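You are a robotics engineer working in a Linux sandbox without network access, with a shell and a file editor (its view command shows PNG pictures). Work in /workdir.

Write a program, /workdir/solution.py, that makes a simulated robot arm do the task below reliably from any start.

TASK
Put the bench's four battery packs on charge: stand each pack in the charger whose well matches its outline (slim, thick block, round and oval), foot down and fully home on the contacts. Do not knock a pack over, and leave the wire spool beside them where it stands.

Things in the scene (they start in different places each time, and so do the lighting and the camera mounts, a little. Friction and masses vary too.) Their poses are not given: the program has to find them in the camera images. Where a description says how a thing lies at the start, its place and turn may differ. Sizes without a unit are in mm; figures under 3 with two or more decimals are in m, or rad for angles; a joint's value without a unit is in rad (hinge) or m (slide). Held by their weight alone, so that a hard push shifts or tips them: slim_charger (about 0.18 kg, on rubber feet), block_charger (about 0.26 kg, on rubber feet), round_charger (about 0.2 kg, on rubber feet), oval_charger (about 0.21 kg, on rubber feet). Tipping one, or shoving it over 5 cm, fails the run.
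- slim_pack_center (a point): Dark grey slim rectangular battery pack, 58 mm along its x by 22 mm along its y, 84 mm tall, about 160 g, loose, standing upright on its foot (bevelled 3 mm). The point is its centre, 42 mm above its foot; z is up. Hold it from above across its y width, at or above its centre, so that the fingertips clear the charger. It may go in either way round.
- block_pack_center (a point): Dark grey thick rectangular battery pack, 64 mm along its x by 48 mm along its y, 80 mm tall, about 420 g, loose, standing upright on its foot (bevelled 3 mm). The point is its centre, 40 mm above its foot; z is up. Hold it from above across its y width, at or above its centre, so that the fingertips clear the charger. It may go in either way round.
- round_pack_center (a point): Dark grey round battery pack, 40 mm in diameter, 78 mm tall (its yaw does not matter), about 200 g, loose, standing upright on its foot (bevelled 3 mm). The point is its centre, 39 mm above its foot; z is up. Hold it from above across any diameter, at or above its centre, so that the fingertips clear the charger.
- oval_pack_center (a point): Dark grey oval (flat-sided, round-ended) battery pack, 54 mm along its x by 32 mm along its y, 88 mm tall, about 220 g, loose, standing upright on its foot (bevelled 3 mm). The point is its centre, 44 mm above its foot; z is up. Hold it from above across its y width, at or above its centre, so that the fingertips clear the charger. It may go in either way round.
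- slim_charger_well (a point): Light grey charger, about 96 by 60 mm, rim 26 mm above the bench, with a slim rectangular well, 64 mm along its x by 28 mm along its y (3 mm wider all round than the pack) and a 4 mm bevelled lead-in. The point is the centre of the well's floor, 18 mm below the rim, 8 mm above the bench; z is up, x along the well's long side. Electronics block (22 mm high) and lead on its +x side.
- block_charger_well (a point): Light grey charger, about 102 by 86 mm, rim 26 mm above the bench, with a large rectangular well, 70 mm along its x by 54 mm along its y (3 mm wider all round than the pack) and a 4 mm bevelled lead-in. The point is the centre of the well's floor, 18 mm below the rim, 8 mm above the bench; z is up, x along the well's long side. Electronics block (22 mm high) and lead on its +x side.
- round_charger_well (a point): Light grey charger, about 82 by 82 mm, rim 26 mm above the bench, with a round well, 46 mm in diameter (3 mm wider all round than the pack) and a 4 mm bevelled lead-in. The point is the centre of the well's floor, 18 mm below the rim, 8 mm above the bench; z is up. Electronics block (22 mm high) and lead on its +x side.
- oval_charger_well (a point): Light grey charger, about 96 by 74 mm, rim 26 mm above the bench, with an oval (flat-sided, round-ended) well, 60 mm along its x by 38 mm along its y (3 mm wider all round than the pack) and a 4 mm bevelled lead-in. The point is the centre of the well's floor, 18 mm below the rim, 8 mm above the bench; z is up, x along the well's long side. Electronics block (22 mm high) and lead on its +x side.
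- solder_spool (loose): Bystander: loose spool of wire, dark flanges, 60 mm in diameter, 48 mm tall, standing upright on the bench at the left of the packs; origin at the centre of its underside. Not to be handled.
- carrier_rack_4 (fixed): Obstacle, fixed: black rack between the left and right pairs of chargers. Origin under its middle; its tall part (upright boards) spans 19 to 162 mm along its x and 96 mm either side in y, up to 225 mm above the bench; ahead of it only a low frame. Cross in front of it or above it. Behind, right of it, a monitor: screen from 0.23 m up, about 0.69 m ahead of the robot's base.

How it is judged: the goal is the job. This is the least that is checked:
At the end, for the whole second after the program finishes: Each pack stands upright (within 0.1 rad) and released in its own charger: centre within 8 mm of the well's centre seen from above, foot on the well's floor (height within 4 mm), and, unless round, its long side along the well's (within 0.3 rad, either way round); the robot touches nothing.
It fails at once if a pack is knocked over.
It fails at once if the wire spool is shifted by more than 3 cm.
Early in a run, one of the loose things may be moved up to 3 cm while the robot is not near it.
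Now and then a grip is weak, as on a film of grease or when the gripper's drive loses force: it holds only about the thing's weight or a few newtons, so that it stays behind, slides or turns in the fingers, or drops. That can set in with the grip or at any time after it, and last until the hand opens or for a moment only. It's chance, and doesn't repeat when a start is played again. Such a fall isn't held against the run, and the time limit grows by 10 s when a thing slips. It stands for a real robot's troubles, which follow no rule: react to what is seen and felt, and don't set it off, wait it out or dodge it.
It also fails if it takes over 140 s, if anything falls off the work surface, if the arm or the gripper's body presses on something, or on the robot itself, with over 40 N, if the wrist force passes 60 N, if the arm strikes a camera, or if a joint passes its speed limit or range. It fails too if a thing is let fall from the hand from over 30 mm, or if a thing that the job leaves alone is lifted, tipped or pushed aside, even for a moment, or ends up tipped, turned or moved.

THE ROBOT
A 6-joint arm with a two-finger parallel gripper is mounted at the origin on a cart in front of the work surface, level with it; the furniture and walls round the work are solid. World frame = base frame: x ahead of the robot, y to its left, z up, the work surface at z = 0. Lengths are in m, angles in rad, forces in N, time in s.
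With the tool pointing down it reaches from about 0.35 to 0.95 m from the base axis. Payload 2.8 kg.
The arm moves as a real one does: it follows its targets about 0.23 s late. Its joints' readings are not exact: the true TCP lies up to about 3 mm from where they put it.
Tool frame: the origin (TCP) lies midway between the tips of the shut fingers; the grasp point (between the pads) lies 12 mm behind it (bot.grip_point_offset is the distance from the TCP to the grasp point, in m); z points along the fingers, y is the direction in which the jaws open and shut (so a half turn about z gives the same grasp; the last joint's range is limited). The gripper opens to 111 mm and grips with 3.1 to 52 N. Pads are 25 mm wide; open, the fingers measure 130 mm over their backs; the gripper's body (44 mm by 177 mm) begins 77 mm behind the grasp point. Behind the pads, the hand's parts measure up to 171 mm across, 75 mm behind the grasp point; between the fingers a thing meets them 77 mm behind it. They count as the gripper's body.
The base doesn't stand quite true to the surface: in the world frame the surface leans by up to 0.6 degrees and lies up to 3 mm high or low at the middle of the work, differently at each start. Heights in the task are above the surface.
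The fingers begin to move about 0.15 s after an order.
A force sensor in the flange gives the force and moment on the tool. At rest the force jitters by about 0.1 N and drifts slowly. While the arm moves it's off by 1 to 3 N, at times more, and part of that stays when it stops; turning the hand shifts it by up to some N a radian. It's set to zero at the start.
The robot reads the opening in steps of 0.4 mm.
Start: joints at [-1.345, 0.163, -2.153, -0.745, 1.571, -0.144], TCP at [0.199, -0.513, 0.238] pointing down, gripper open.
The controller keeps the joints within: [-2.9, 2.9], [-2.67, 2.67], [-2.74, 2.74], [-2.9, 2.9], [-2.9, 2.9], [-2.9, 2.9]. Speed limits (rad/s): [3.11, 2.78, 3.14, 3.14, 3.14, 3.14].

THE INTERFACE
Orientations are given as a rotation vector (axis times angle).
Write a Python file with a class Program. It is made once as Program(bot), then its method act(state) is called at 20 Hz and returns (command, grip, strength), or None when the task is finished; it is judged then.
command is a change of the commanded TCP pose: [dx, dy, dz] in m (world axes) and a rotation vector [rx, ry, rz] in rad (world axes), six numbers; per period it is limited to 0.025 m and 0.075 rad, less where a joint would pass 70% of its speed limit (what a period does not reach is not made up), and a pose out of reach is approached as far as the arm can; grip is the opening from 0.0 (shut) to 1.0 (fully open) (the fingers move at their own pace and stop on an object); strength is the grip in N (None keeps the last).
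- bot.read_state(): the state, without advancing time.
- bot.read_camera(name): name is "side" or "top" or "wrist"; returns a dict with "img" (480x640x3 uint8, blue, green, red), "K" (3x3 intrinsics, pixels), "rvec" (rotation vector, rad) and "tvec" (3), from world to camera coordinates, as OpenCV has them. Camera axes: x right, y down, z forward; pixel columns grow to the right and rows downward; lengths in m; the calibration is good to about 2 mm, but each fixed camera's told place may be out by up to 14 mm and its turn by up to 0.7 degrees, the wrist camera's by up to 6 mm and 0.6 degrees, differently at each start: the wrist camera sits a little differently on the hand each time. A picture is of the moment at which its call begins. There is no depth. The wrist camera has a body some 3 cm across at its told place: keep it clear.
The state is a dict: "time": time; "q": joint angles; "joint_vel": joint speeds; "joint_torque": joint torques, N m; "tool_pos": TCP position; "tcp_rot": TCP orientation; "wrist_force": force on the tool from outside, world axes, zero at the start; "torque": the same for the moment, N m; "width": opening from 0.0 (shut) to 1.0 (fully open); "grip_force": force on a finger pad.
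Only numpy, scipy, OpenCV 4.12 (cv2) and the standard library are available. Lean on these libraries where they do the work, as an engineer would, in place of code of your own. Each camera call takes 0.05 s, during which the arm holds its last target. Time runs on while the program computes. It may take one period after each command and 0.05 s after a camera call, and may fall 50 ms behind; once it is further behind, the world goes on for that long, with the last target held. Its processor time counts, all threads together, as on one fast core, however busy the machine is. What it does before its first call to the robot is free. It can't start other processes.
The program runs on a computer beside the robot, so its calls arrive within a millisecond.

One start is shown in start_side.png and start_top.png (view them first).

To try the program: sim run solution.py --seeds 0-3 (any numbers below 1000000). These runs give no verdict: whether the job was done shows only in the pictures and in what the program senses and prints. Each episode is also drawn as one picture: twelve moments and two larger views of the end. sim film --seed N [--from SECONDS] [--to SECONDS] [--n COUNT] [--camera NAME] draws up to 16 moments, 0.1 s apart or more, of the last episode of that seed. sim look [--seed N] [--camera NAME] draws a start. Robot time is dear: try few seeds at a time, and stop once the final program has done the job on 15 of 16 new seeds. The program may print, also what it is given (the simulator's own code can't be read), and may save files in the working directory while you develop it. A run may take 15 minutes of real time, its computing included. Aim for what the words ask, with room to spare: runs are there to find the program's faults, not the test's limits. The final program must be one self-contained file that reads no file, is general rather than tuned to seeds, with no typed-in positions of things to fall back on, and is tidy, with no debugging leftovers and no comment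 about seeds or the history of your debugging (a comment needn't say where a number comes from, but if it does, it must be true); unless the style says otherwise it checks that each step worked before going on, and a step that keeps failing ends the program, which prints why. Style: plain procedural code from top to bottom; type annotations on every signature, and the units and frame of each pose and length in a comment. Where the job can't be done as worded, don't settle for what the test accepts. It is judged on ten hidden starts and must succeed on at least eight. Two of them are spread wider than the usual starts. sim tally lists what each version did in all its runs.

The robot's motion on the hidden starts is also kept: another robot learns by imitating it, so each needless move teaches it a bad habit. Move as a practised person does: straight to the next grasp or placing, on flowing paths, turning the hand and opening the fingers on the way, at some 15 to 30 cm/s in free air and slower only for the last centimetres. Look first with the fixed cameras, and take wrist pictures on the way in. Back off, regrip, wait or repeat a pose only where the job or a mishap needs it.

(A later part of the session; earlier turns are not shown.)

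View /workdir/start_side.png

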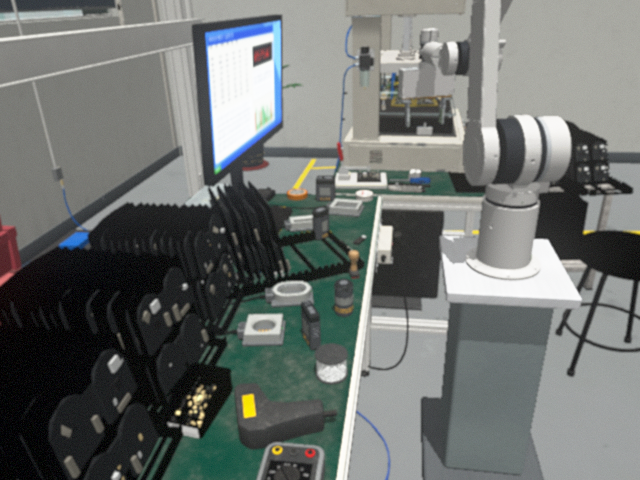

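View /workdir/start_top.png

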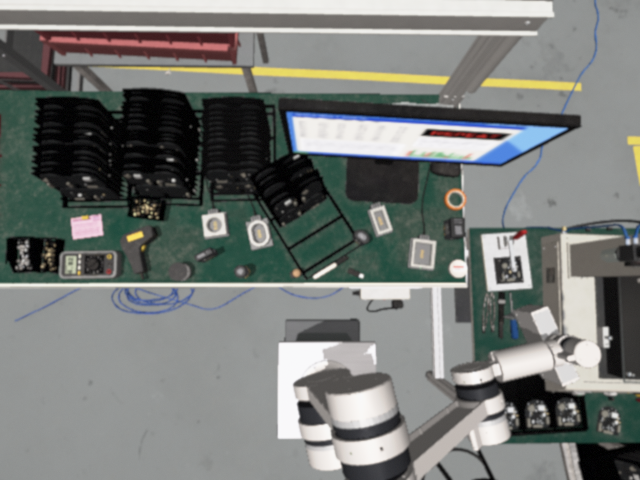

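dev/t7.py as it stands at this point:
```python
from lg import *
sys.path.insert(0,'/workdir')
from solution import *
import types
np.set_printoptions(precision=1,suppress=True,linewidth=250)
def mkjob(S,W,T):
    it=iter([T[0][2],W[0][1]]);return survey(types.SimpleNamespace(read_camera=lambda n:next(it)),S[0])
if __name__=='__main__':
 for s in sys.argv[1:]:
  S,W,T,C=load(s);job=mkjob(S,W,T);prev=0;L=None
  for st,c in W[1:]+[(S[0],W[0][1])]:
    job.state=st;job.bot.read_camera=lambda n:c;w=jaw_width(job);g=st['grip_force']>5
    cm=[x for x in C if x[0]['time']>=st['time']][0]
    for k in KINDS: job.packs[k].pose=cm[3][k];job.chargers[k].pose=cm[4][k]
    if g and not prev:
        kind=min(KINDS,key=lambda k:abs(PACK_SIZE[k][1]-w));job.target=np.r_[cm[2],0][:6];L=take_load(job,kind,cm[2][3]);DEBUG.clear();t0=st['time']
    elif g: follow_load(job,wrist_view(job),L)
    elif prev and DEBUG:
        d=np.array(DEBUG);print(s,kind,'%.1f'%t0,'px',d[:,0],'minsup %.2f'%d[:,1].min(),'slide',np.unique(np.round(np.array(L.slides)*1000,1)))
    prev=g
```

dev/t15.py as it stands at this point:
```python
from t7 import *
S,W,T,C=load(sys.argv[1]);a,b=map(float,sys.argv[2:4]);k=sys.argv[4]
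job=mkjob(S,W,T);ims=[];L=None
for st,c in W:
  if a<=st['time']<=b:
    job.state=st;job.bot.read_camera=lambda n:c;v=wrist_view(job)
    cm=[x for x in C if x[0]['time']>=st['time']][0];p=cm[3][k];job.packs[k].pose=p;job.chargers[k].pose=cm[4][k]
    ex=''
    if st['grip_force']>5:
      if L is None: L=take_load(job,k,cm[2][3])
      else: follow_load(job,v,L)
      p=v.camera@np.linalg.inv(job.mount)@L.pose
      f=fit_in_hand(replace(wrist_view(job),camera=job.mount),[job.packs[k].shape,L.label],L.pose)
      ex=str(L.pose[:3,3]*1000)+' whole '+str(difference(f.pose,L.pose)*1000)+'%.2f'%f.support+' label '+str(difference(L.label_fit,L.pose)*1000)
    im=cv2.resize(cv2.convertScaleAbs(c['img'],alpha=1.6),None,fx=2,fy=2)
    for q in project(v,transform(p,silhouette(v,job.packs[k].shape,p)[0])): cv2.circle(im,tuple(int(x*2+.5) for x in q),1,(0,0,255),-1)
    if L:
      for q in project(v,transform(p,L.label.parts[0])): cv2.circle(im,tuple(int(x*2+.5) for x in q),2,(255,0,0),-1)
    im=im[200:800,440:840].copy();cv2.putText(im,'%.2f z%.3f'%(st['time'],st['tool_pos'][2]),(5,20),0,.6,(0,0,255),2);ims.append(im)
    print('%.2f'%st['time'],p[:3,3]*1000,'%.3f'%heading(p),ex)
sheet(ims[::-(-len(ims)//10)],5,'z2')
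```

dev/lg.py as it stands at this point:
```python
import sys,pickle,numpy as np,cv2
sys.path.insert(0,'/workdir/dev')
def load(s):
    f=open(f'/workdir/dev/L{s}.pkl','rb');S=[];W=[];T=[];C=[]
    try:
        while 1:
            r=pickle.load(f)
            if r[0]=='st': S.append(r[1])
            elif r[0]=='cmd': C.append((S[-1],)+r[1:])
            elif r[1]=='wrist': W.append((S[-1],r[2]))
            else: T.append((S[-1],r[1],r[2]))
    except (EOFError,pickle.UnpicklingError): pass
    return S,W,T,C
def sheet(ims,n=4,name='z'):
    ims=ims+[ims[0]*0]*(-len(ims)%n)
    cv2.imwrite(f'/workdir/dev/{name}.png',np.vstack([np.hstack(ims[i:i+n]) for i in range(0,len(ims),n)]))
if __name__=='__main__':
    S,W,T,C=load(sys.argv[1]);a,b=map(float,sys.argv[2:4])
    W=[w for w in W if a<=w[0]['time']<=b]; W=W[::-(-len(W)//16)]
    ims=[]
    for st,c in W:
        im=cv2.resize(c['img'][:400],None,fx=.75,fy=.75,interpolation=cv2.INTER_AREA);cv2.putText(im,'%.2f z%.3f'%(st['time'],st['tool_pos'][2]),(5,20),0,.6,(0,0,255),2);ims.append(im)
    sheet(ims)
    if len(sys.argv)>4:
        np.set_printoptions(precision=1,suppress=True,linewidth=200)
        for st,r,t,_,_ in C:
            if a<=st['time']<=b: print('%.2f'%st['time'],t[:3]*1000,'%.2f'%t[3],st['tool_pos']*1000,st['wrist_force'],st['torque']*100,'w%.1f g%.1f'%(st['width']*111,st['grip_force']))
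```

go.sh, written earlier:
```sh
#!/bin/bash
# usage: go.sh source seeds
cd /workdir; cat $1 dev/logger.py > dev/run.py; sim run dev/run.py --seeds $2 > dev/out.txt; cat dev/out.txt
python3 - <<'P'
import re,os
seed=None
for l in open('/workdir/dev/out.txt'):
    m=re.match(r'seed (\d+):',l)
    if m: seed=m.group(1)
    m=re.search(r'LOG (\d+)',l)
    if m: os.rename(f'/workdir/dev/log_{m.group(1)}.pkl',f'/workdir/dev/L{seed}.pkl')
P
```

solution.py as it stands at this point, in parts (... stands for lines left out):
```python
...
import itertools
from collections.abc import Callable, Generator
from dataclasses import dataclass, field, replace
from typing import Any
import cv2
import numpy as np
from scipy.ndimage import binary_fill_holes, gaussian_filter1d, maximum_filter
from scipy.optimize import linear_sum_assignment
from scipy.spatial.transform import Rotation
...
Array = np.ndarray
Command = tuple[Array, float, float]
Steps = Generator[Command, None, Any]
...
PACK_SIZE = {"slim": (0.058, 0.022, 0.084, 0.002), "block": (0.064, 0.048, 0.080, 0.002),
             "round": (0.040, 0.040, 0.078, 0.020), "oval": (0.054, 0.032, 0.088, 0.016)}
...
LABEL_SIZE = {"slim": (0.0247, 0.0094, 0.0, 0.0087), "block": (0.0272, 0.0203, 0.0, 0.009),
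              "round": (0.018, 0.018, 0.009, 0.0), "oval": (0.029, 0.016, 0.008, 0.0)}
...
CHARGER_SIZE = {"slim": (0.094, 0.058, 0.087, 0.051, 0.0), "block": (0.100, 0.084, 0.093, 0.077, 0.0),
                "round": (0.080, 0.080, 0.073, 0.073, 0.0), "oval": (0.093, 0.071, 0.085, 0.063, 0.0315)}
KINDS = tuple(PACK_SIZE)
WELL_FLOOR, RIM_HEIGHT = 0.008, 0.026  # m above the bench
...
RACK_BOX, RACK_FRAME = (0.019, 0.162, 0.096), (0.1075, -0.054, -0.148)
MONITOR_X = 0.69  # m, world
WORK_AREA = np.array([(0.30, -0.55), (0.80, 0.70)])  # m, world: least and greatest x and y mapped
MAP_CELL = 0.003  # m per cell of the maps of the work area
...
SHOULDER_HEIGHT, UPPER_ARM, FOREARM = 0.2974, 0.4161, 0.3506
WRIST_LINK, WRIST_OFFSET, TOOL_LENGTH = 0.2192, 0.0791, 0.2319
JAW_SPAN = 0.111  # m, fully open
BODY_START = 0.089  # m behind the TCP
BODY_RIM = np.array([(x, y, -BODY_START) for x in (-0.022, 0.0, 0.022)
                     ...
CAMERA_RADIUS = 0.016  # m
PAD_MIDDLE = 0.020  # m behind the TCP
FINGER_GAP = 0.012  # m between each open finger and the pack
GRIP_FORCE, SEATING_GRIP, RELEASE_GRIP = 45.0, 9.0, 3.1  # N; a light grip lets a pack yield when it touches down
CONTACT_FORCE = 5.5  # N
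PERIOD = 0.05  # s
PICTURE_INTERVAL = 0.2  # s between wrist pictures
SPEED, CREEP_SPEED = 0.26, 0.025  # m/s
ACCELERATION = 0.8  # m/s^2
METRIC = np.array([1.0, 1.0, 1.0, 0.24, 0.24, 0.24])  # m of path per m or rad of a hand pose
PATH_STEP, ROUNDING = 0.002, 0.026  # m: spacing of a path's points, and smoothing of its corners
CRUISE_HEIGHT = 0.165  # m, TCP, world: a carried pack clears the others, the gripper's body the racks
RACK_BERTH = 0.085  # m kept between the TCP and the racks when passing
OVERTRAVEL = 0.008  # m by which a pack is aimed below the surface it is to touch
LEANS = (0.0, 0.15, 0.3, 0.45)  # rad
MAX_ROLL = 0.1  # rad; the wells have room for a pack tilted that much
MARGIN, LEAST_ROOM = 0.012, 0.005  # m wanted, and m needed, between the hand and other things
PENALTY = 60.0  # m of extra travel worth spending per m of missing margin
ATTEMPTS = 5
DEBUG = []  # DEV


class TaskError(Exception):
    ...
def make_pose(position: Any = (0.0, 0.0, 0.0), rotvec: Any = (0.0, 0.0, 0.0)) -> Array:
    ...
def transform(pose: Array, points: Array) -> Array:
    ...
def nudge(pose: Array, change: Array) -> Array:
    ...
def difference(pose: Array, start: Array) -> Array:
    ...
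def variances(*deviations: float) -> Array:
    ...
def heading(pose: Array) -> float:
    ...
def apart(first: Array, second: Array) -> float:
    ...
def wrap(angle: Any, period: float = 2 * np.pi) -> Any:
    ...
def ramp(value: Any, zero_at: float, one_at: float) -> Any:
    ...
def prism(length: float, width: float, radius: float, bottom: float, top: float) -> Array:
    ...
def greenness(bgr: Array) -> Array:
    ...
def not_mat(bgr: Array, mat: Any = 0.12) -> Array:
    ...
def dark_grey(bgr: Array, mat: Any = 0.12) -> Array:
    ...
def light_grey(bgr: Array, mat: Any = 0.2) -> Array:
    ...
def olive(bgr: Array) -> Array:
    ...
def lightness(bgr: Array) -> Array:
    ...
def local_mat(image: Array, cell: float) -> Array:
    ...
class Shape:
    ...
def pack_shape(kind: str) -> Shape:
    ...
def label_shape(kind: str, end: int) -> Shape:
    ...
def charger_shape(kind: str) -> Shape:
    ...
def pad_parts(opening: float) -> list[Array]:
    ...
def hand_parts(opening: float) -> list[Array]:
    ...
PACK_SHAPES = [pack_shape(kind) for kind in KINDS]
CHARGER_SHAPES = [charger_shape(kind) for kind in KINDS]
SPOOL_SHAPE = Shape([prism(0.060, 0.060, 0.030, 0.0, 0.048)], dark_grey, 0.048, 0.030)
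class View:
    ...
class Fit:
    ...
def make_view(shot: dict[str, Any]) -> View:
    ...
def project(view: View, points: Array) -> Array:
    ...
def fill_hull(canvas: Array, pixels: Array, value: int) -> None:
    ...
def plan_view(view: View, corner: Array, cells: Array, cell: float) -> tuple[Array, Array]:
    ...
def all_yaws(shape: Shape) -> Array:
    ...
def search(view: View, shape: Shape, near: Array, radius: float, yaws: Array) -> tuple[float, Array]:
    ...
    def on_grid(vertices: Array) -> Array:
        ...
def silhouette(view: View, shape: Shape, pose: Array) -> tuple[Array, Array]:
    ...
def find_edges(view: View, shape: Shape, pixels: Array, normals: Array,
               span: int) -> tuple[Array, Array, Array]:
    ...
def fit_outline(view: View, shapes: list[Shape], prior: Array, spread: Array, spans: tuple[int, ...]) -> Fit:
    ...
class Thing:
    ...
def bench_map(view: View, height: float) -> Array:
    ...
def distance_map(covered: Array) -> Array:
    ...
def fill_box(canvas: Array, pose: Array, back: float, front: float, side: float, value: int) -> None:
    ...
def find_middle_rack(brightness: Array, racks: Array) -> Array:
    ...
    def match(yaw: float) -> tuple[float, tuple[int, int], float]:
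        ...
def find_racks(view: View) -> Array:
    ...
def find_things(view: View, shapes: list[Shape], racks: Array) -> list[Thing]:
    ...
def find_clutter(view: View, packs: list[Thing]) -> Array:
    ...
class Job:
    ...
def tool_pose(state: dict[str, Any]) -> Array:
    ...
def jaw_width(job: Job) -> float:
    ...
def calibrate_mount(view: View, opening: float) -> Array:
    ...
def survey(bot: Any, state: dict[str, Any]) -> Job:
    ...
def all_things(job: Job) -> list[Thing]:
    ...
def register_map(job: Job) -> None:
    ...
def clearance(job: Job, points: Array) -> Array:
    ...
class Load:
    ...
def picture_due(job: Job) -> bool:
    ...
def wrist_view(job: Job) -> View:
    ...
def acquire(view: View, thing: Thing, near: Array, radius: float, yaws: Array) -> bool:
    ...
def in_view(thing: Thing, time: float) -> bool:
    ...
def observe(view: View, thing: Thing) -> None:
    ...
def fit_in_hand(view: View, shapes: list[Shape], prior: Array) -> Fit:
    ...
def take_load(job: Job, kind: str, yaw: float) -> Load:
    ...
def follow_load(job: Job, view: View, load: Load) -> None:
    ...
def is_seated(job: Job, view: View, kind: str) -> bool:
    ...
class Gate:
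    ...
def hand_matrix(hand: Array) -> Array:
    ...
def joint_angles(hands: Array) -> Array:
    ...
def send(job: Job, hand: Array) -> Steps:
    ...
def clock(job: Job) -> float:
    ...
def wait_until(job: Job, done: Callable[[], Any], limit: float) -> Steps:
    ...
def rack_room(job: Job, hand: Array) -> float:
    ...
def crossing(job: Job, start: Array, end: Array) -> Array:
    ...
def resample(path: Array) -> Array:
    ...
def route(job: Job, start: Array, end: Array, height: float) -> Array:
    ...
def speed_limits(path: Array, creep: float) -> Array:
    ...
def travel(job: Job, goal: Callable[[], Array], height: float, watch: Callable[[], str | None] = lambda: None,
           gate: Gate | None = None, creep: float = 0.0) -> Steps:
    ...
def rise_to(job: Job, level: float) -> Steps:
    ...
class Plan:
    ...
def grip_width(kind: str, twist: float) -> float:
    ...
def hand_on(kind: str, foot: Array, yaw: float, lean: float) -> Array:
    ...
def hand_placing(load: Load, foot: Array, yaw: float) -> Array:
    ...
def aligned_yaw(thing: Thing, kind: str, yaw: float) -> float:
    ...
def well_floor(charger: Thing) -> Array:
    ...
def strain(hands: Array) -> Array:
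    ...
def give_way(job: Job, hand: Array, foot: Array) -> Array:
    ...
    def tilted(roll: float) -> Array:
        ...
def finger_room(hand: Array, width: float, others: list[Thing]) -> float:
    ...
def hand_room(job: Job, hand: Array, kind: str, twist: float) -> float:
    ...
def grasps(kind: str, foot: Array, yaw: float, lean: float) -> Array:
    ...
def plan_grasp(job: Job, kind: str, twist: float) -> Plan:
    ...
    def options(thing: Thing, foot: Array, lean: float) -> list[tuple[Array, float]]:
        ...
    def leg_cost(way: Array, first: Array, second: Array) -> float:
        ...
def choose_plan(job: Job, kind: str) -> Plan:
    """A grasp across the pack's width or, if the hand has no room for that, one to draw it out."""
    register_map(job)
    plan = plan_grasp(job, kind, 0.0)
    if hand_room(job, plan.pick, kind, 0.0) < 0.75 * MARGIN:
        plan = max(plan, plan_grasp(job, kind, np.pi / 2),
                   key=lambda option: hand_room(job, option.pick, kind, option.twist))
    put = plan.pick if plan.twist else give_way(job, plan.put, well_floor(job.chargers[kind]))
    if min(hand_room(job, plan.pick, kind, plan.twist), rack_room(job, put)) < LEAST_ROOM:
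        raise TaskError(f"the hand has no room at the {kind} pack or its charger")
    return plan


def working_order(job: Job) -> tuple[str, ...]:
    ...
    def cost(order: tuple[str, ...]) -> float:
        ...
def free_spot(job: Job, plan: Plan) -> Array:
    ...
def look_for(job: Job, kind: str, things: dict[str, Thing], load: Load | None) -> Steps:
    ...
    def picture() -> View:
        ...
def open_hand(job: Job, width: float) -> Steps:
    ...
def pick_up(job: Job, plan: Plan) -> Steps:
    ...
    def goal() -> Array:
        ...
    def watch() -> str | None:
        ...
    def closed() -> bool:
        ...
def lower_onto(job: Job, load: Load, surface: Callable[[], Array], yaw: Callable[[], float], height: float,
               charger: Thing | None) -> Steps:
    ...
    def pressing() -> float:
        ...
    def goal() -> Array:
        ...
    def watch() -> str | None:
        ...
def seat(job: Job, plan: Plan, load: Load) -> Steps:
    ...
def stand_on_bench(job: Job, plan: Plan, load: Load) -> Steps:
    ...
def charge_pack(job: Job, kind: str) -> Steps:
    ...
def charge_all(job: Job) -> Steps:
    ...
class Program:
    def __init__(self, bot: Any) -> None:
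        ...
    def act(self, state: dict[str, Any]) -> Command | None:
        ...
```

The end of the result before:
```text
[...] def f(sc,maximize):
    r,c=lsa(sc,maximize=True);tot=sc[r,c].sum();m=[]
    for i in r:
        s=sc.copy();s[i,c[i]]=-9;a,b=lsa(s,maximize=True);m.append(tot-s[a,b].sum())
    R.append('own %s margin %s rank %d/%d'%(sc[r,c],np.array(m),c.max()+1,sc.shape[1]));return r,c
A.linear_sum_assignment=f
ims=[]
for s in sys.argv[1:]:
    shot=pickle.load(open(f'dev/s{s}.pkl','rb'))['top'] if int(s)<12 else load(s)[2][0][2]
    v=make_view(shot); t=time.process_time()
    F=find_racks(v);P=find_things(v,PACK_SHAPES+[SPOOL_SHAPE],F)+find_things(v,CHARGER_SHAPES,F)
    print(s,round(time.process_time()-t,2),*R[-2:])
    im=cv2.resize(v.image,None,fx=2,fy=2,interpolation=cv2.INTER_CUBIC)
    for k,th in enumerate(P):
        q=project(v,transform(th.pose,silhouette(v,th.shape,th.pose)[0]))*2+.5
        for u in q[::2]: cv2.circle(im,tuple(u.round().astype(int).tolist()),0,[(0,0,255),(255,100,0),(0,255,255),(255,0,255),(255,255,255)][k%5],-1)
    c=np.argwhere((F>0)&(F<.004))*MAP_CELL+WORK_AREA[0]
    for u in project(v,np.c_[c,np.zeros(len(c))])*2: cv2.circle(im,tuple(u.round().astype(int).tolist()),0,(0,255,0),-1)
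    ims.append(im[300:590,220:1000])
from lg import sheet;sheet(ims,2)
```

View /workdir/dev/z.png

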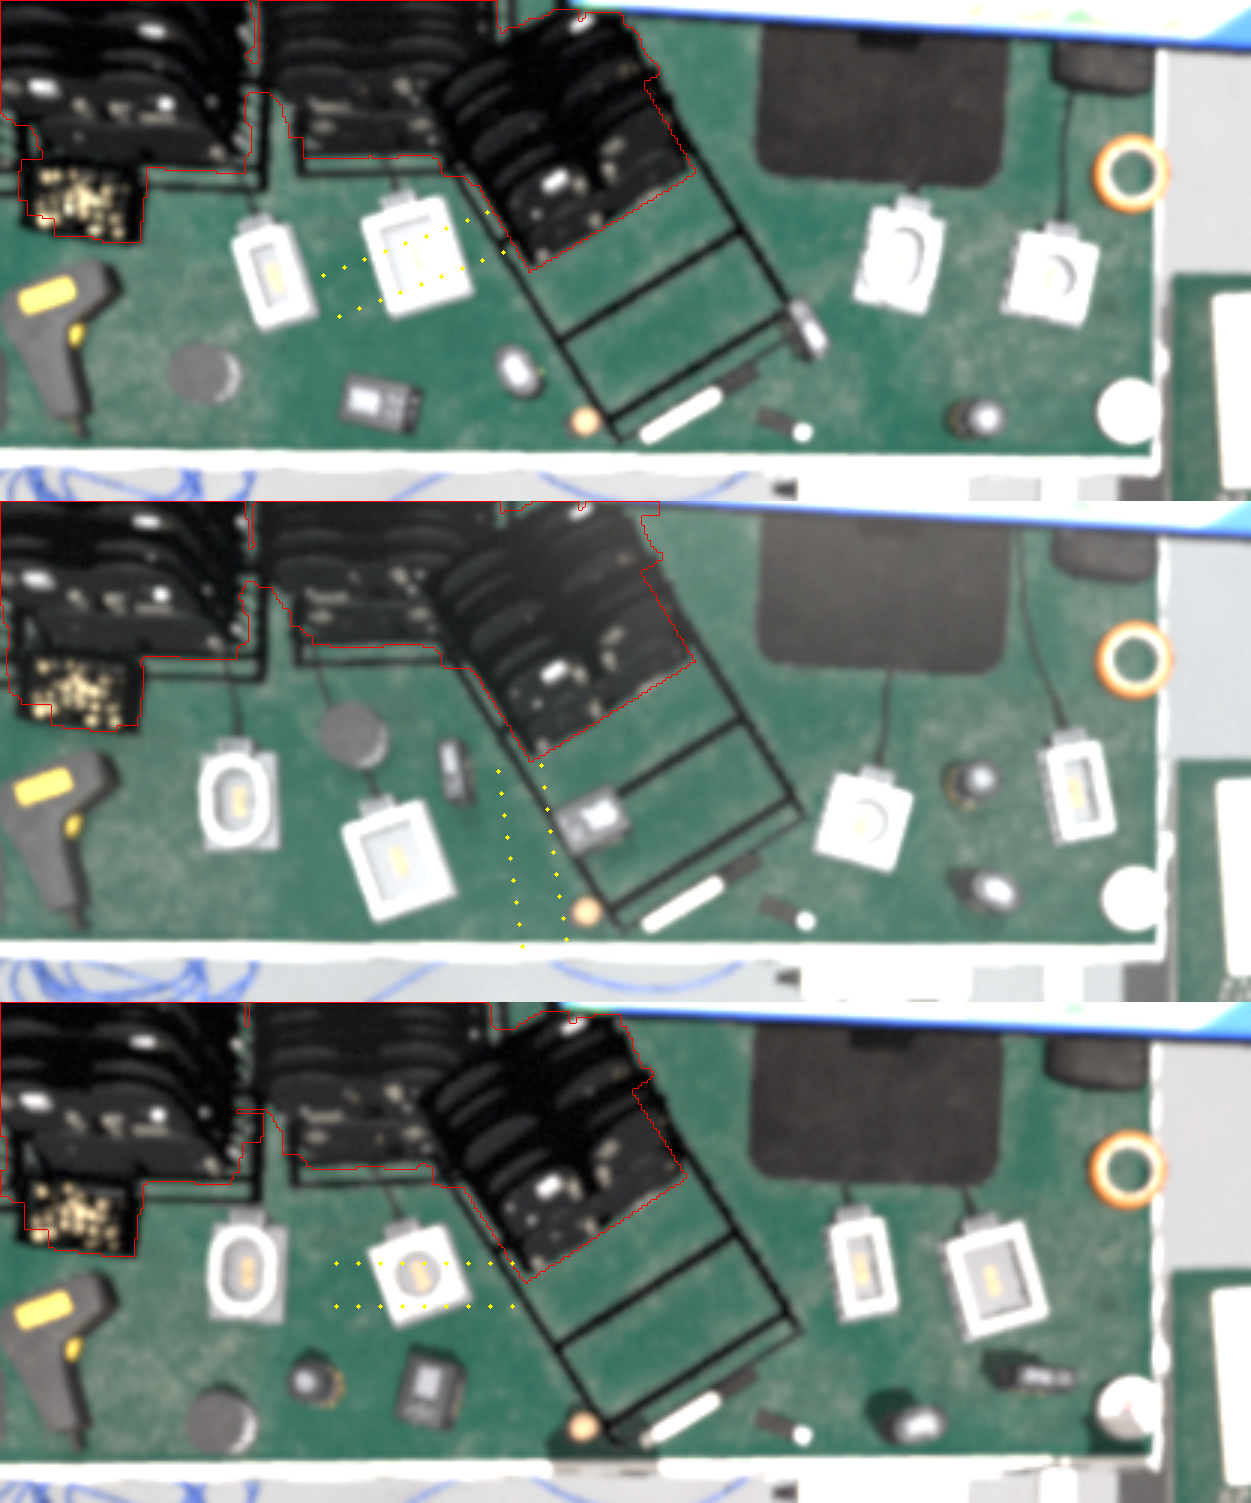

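```bash
cd /workdir && export OMP_NUM_THREADS=1; sed -i 's/^MARGIN, LEAST_ROOM = 0.012/MARGIN, LEAST_ROOM = 0.014/; s/< 0.75 \* MARGIN/< (MARGIN + LEAST_ROOM) \/ 2/' solution.py; python3 dev/t7.py 13 14 | grep -v "^rack"; python3 dev/t15.py 14 25 29.6 block | cut -c1-150; python3 dev/lg.py 14 25 30 p | awk '{print $1,$NF}' | tr '\n' ' '; dev/go.sh solution.py 12 | grep -v "waited 0.00\|LOG"
```

View /workdir/dev/z2.png

```text
13 oval 3.8 px [0.1 0.1 0.1 0.1 0.1 0.1 0.  0.1 0.1 0.1 0.1 0.1 0.1 0.1 0.1 0.  0.1 0.1 0.1 0.1 0.1 0.1 0.1 0.2 0.2] minsup 1.00 slide [0.]
13 block 13.5 px [15.4  0.4  1.6] minsup 0.16 slide [0.]
13 block 17.4 px [0.1 0.1 0.1 0.2 0.2 0.1 0.1 0.1 0.1 0.  0.1 0.1 0.1 0.1 0.1 0.1] minsup 0.91 slide [0.]
13 block 24.8 px [ 1.6  3.1  1.4  0.5  2.4  3.8  0.1 16.5] minsup 0.04 slide [0.]
13 slim 30.2 px [0.1 0.1 0.1 0.1 3.5 0.1 0.1 0.1 0.1 0.1 0.1 0.1 0.1 0.1 0.2 0.2 0.2 0.1 0.1] minsup 1.00 slide [0.  5.3]
13 round 37.8 px [0.  0.  0.  0.  0.  0.  0.  0.1 0.  0.2] minsup 1.00 slide [0.]
14 slim 3.5 px [0.2 0.1 0.1 0.1 0.1 0.1 0.  0.1 0.1 0.1 0.  0.1 0.1 0.1 0.1] minsup 1.00 slide [0.]
14 oval 11.0 px [0.  0.  0.  0.1 0.  0.  0.1 0.  0.1 0.  0.  0.  0.1 0.  0.1 0.1 0.1 0.1 0.1 0.1 0.1 0.1 0.1] minsup 1.00 slide [0.]
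14 round 19.4 px [0.1 0.1 0.1 0.1 0.1 0.1 0.1 0.1 0.1 0.1 0.4 0.3] minsup 1.00 slide [0.]
14 block 25.2 px [0.2 0.1 0.1 2.2 0.  0.1 0.1 0.1 0.1 0.1 0.1 0.1 0.1 0.2 0.1 0.1 0.2 0.2 0.1 0.2] minsup 0.99 slide [0. 4.]
rack 0.4809299409389496 [0.6 0.1] 0.5760000000000014
25.18 [409.1 249.5   2.2] -0.265 [-1.5  0.  44.4] whole [-0.6  0.   1.4  0.2  3.7  0.1]1.00 label [ 0.3  0.   1.6  0.2 16.5  0.1]
25.38 [409.2 249.5   2.2] -0.265 [-1.5  0.  44.4] whole [-0.6  0.   1.5  0.2  3.   0.1]1.00 label [ 0.3  0.   1.6  0.2 16.5  0.1]
25.57 [404.1 247.6   6.9] -0.265 [-1.5  0.  44.4] whole [-0.7  0.   1.5  0.2  3.4  0. ]1.00 label [ 0.3  0.   1.6  0.2 16.5  0.1]
25.77 [403.3 247.3  44.5] -0.265 [-1.5  0.  44.4] whole [-0.7  0.   1.5  0.3  3.5  0.1]1.00 label [ 0.3  0.   1.6  0.2 16.5  0.1]
25.98 [403.9 245.4  86.2] -0.247 [-1.6  0.  48.5] whole [-0.  -0.   0.   0.1  0.1  0.1]1.00 label [ 0.9  0.  -0.1 -0.2  9.7 -0.1]
26.18 [411.  222.7 109.8] -0.214 [-1.6  0.  48.5] whole [ 0.2 -0.   0.   0.1  2.4  0. ]1.00 label [ 0.9  0.  -0.1 -0.2  9.7 -0.1]
26.38 [422.8 179.4 115.9] -0.173 [-1.6  0.  48.5] whole [ 0.2 -0.   0.   0.2  2.8  0.1]1.00 label [ 0.9  0.  -0.1 -0.2  9.7 -0.1]
26.57 [433.4 130.6 116.7] -0.129 [-1.6  0.  48.5] whole [ 0.3 -0.   0.1  0.2  3.7  0. ]0.97 label [ 0.9  0.  -0.1 -0.2  9.7 -0.1]
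26.77 [443.6  81.3 116.8] -0.085 [-1.6  0.  48.5] whole [ 0.1 -0.   0.   0.1  1.4  0.1]0.97 label [ 0.9  0.  -0.1 -0.2  9.7 -0.1]
26.98 [450.7  32.4 116.9] -0.040 [-1.6  0.  48.5] whole [ 0.1 -0.   0.2  0.1  2.3  0.1]0.98 label [ 0.9  0.  -0.1 -0.2  9.7 -0.1]
27.18 [462.6 -16.6 118.7] 0.005 [-1.6  0.  48.5] whole [ 0.2 -0.   0.1  0.2  2.9 -0.1]0.98 label [ 0.9  0.  -0.1 -0.2  9.7 -0.1]
27.38 [473.7 -65.6 118.9] 0.050 [-1.6  0.  48.5] whole [ 0.3  0.   0.1  0.1  4.  -0.1]0.96 label [ 0.9  0.  -0.1 -0.2  9.7 -0.1]
27.57 [ 484.5 -114.7  119.2] 0.096 [-1.6  0.  48.5] whole [-0.  -0.   0.3  0.1  1.2  0.1]0.96 label [ 0.9  0.  -0.1 -0.2  9.7 -0.1]
27.77 [ 493.6 -164.   119.5] 0.144 [-1.6  0.  48.5] whole [-0.1 -0.   0.3  0.3  0.6 -0.1]0.93 label [ 0.9  0.  -0.1 -0.2  9.7 -0.1]
27.98 [ 503.6 -213.7  119.7] 0.190 [-1.6  0.  48.5] whole [-0.1  0.   0.4 -0.   1.5 -0.1]0.91 label [ 0.9  0.  -0.1 -0.2  9.7 -0.1]
28.18 [ 513.7 -261.   116.8] 0.234 [-1.6  0.  48.5] whole [-0.2 -0.   0.3  0.2 -0.4 -0.1]0.95 label [ 0.9  0.  -0.1 -0.2  9.7 -0.1]
28.38 [ 516.7 -285.4   94. ] 0.262 [-1.6  0.  48.5] whole [-0.  -0.   0.3  0.2  1.4 -0.2]0.91 label [ 0.9  0.  -0.1 -0.2  9.7 -0.1]
28.57 [ 518.4 -292.    60.3] 0.272 [-1.6  0.  48.5] whole [-0.  -0.   0.4  0.2  2.  -0.2]0.87 label [ 0.9  0.  -0.1 -0.2  9.7 -0.1]
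28.77 [ 519.3 -296.    42.9] 0.273 [-1.6  0.  48.5] whole [ 0.2 -0.   0.3  0.2  5.  -0.2]0.87 label [ 0.9  0.  -0.1 -0.2  9.7 -0.1]
28.98 [ 518.7 -299.8   37. ] 0.270 [-1.6  0.  48.5] whole [ 0.8 -0.   0.3  0.1 11.7 -0.1]0.85 label [ 0.9  0.  -0.1 -0.2  9.7 -0.1]
29.18 [ 520.  -302.1   35.8] 0.268 [-1.6  0.  48.5] whole [ 0.5 -0.   0.5  0.2  8.7 -0.1]0.84 label [ 0.9  0.  -0.1 -0.2  9.7 -0.1]
25.02 g0.0 25.07 g0.0 25.12 g0.0 25.18 g45.0 25.27 g45.0 25.32 g45.0 25.38 g45.0 25.48 g45.0 25.52 g45.0 25.57 g45.0 25.68 g45.0 25.73 g45.0 25.77 g45.0 25.88 g45.0 25.93 g39.8 25.98 g35.9 26.07 g45.0 26.12 g45.0 26.18 g45.0 26.27 g45.0 26.32 g45.0 26.38 g45.0 26.48 g45.0 26.52 g45.0 26.57 g45.0 26.68 g45.0 26.73 g45.0 26.77 g45.0 26.88 g45.0 26.93 g45.0 26.98 g45.0 27.07 g45.0 27.12 g45.0 27.18 g45.0 27.27 g45.0 27.32 g45.0 27.38 g45.0 27.48 g45.0 27.52 g45.0 27.57 g45.0 27.68 g45.0 27.73 g45.0 27.77 g45.0 27.88 g45.0 27.93 g45.0 27.98 g45.0 28.07 g45.0 28.12 g45.0 28.18 g45.0 28.27 g45.0 28.32 g45.0 28.38 g45.0 28.48 g45.0 28.52 g45.0 28.57 g45.0 28.68 g45.0 28.73 g45.0 28.77 g45.0 28.88 g9.0 28.93 g9.0 28.98 g9.0 29.07 g9.0 29.12 g9.0 29.18 g9.0 29.27 g9.0 29.32 g9.0 29.38 g9.0 29.43 g9.0 29.48 g9.0 29.52 g9.0 29.57 g9.0 29.62 g9.0 29.68 g9.0 29.73 g9.0 29.77 g9.0 29.82 g3.1 29.88 g3.1 29.93 g3.1 29.98 g3.1 seed 12: ran (31.48 s, 0.78 s of it while the program computed)
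  peaks (forces smoothed over 0.04 s; joint_speed as a share of its limit): {'wrist_N': 19.73, 'joint_speed': 0.38}
  printed:
    rack 0.47674211859703064 [0.561 0.077] 0.5400000000000014
    round 0.0 [ 0.378 -0.268  0.041 -1.047  0.     0.   ] [ 0.519 -0.346  0.049 -1.047  0.     0.   ] 0.58
      gripped 3.58 w39.1 f45.2 [ 0.8 -0.5  2.1] z 0.0017
      touch 6.38 [ 0.  -0.4 -0.5] [-2.2 -0.1  6.5] slide 0.0
        waited 0.10
      unloaded 6.68 2.4
      seated? [-0.5 -0.1  0.2] 1.0 1.0
    slim 0.0 [ 0.469 -0.11   0.047  0.524  0.     0.   ] [0.523 0.412 0.055 0.262 0.    0.   ] 1.0
      gripped 10.58 w22.0 f45.0 [ 0.8 -0.8  2. ] z 0.0055
      touch 14.58 [0.8 0.1 2. ] [-4.8 -2.8 17. ] slide 0.0
      unloaded 14.73 5.2
      seated? [-0.2  0.5 -0.1] 1.0 0.75
    block 0.0 [0.397 0.305 0.045 1.309 0.3   0.   ] [0.548 0.273 0.053 0.262 0.3   0.   ] 1.39
      gripped 18.08 w47.9 f44.9 [-0.1 -0.1  1.9] z 0.0036
      touch 21.33 [ 0.5 -1.1  3.8] [-4.6 -6.5 14.3] slide 0.0
      touch 21.38 [ 1.5 -0.9  3.6] [-4.6 -7.5 16.7] slide 0.0
      touch 21.43 [ 2.3 -0.9  3.2] [-3.8 -8.7 17.9] slide 0.0
        waited 0.20
      unloaded 21.63 4.8
      seated? [-0.8 -0.3  0.8] 0.99 1.0
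    oval 0.0 [0.425 0.167 0.049 0.524 0.    0.   ] [ 0.539 -0.208  0.057 -0.262  0.     0.   ] 0.65
      gripped 24.88 w31.9 f45.0 [0.5 0.1 2.1] z 0.0048
      touch 28.88 [ 0.8 -0.7  0.2] [-5.7  1.3 15. ] slide 0.0
        waited 0.30
      unloaded 29.13 2.2
      seated? [-0.7  0.1 -0.6] 1.0 0.89
    All four packs are on charge.
seed 12 drawn, picture: /workdir/pics/film_39_12.png
1 run
```

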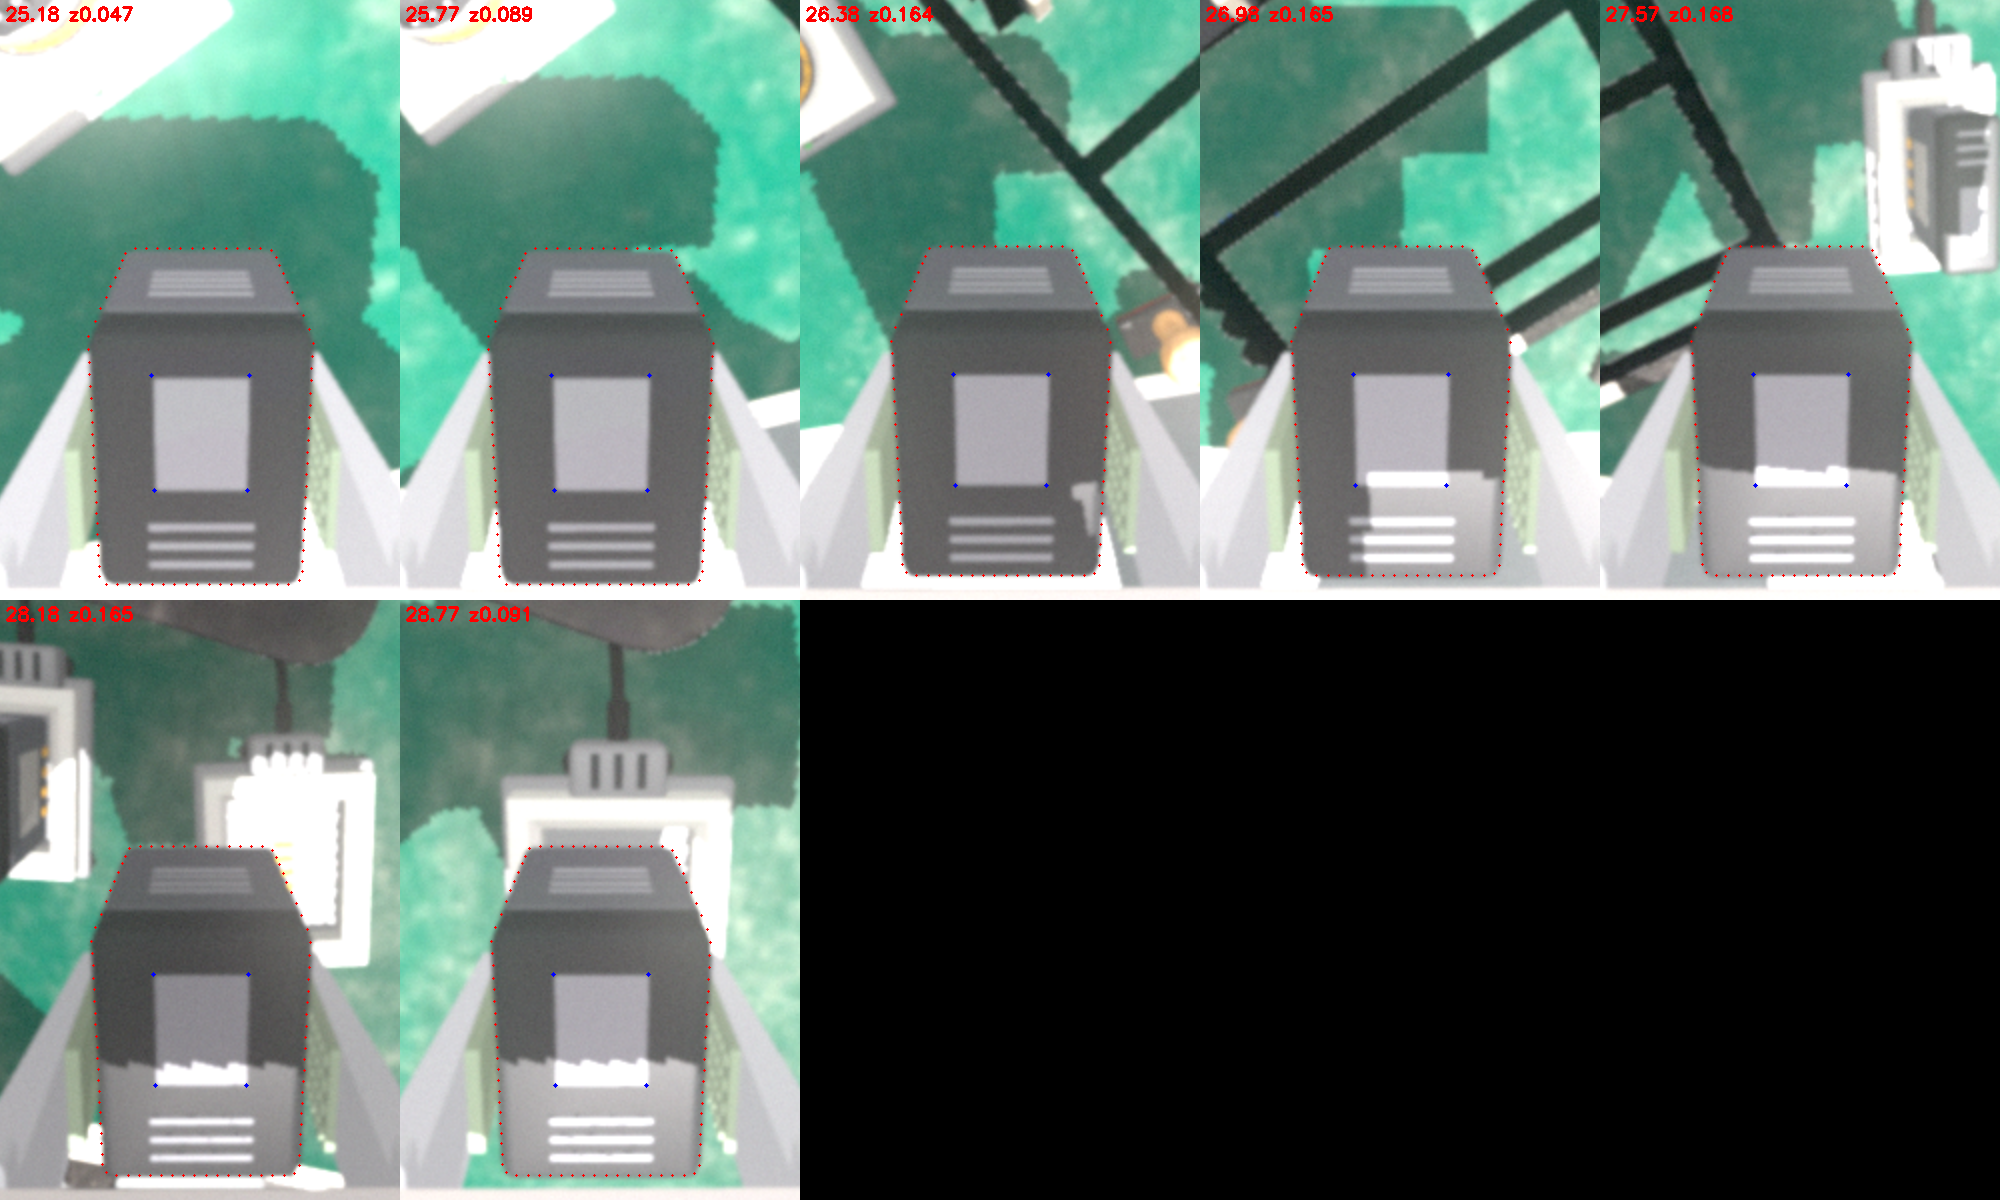

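```bash
cd /workdir && cat solution.py > dev/inj.py && cat >> dev/inj.py <<'E'

_gw=give_way; _N=[0,None,False]
def give_way(job,hand,foot):
    roll={5:0.1,6:-0.1,4:0.1}.get(_N[0],0) if foot[2]>0.0045 and any(apart(foot,c.pose[:3,3])<.01 for c in job.chargers.values()) else 0
    if not roll: return _gw(job,hand,foot)
    turn = Rotation.from_rotvec(roll * np.array([np.cos(hand[3]), np.sin(hand[3]), 0.0]))
    return np.r_[foot + turn.apply(hand[:3] - foot), hand[3:5], roll]
_tl=take_load
def take_load(job,*a):
    _N[0]+=1;_N[1]=job.state['time'];return _tl(job,*a)
_Q=Program
class Program(_Q):
    def act(s,st):
        r=_Q.act(s,st)
        if r is not None and r[1]>0: _N[1]=None
        if r is not None and _N[1] is not None and st['time']-_N[1]>{1:0.05,3:1.6}.get(_N[0],99): r=(r[0],r[1],3.1)
        return r
E
dev/go.sh dev/inj.py 15 | grep -v "waited 0.00\|LOG"
```

```text
seed 15: ran (39.03 s, 0.78 s of it while the program computed)
  peaks (forces smoothed over 0.04 s; joint_speed as a share of its limit): {'wrist_N': 24.89, 'joint_speed': 0.37}
  printed:
    rack 0.39455825090408325 [0.558 0.074] 0.5520000000000014
    oval 0.0 [ 0.375 -0.284  0.046 -1.571  0.     0.   ] [ 0.51   0.458  0.054 -0.262  0.     0.   ] 1.19
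      gripped 3.67 w31.9 f45.0 [ 1.  -1.   2.4] z -0.002
    oval pack: slipping, standing it on the bench for a new grip
      touch 4.33 [ 0.   0.9 -0.4] [-2.  -0.4  6.9] slide 0.0
      unloaded 4.53 0.7
    oval 0.0 [ 0.375 -0.285  0.044 -1.364  0.     0.   ] [ 0.511  0.454  0.052 -0.262  0.     0.   ] 0.82
      gripped 5.38 w31.9 f45.0 [ 0.8 -2.2  1.7] z -0.002
      touch 10.18 [1.4 1.2 7.6] [-11.4  -2.6  17.4] slide 0.0
      touch 10.22 [2.  1.2 6.2] [-11.4  -4.9  18.2] slide 0.0
      touch 10.28 [2.3 1.2 4.9] [-11.5  -5.8  17.6] slide 0.0
      unloaded 10.53 0.9
      seated? [ 2.8 -2.7 -1.9] 0.71 1.0
    block 0.0 [ 0.4    0.319  0.043 -1.047  0.     0.   ] [ 0.519 -0.118  0.051  0.262  0.     0.   ] 0.83
      gripped 13.82 w47.9 f44.9 [-1.4 -0.9  1.6] z -0.0007
    block pack: slipping, standing it on the bench for a new grip
      touch 17.18 [ 1.9 -0.3 -2.2] [-4.2 -1.4  6.3] slide 0.0
      unloaded 17.32 4.2
    block 0.0 [ 0.452  0.064  0.041 -0.348  0.     0.   ] [ 0.519 -0.119  0.049  0.262  0.     0.   ] 0.26
      gripped 18.18 w47.9 f45.0 [-0.9 -0.6  1.9] z -0.0007
      touch 20.98 [ 1.3 -0.3 -1.4] [-13.6   6.5  18.1] slide 0.0
      unloaded 21.23 -0.5
      seated? [ 0.2 -2.1 -0.2] 0.98 0.71
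    round 0.0 [ 0.481 -0.23   0.041  0.     0.15   0.   ] [0.505 0.238 0.049 0.    0.15  0.   ] 0.8
      gripped 23.98 w39.1 f45.2 [-0.7 -2.2  2.5] z -0.0025
      touch 27.88 [ 0.4  0.9 -1.8] [-4.6 -0.6 10. ] slide 0.0
      unloaded 28.07 2.8
      seated? [ 0.7 -2.8 -2.1] 1.0 1.0
    slim 0.0 [0.415 0.217 0.044 1.571 0.    0.   ] [ 0.546 -0.343  0.052  0.262  0.     0.   ] 1.06
      gripped 31.52 w22.0 f45.0 [ 0.2 -0.9  2. ] z 0.0009
        waited 0.10
      touch 36.27 [ 0.8 -1.3 -3.2] [-7.8  1.3 13.2] slide 0.0
      unloaded 36.58 2.4
      seated? [ 2.2  0.5 -2.1] 0.98 0.85
    All four packs are on charge.
seed 15 drawn, picture: /workdir/pics/film_40_15.png
1 run
```

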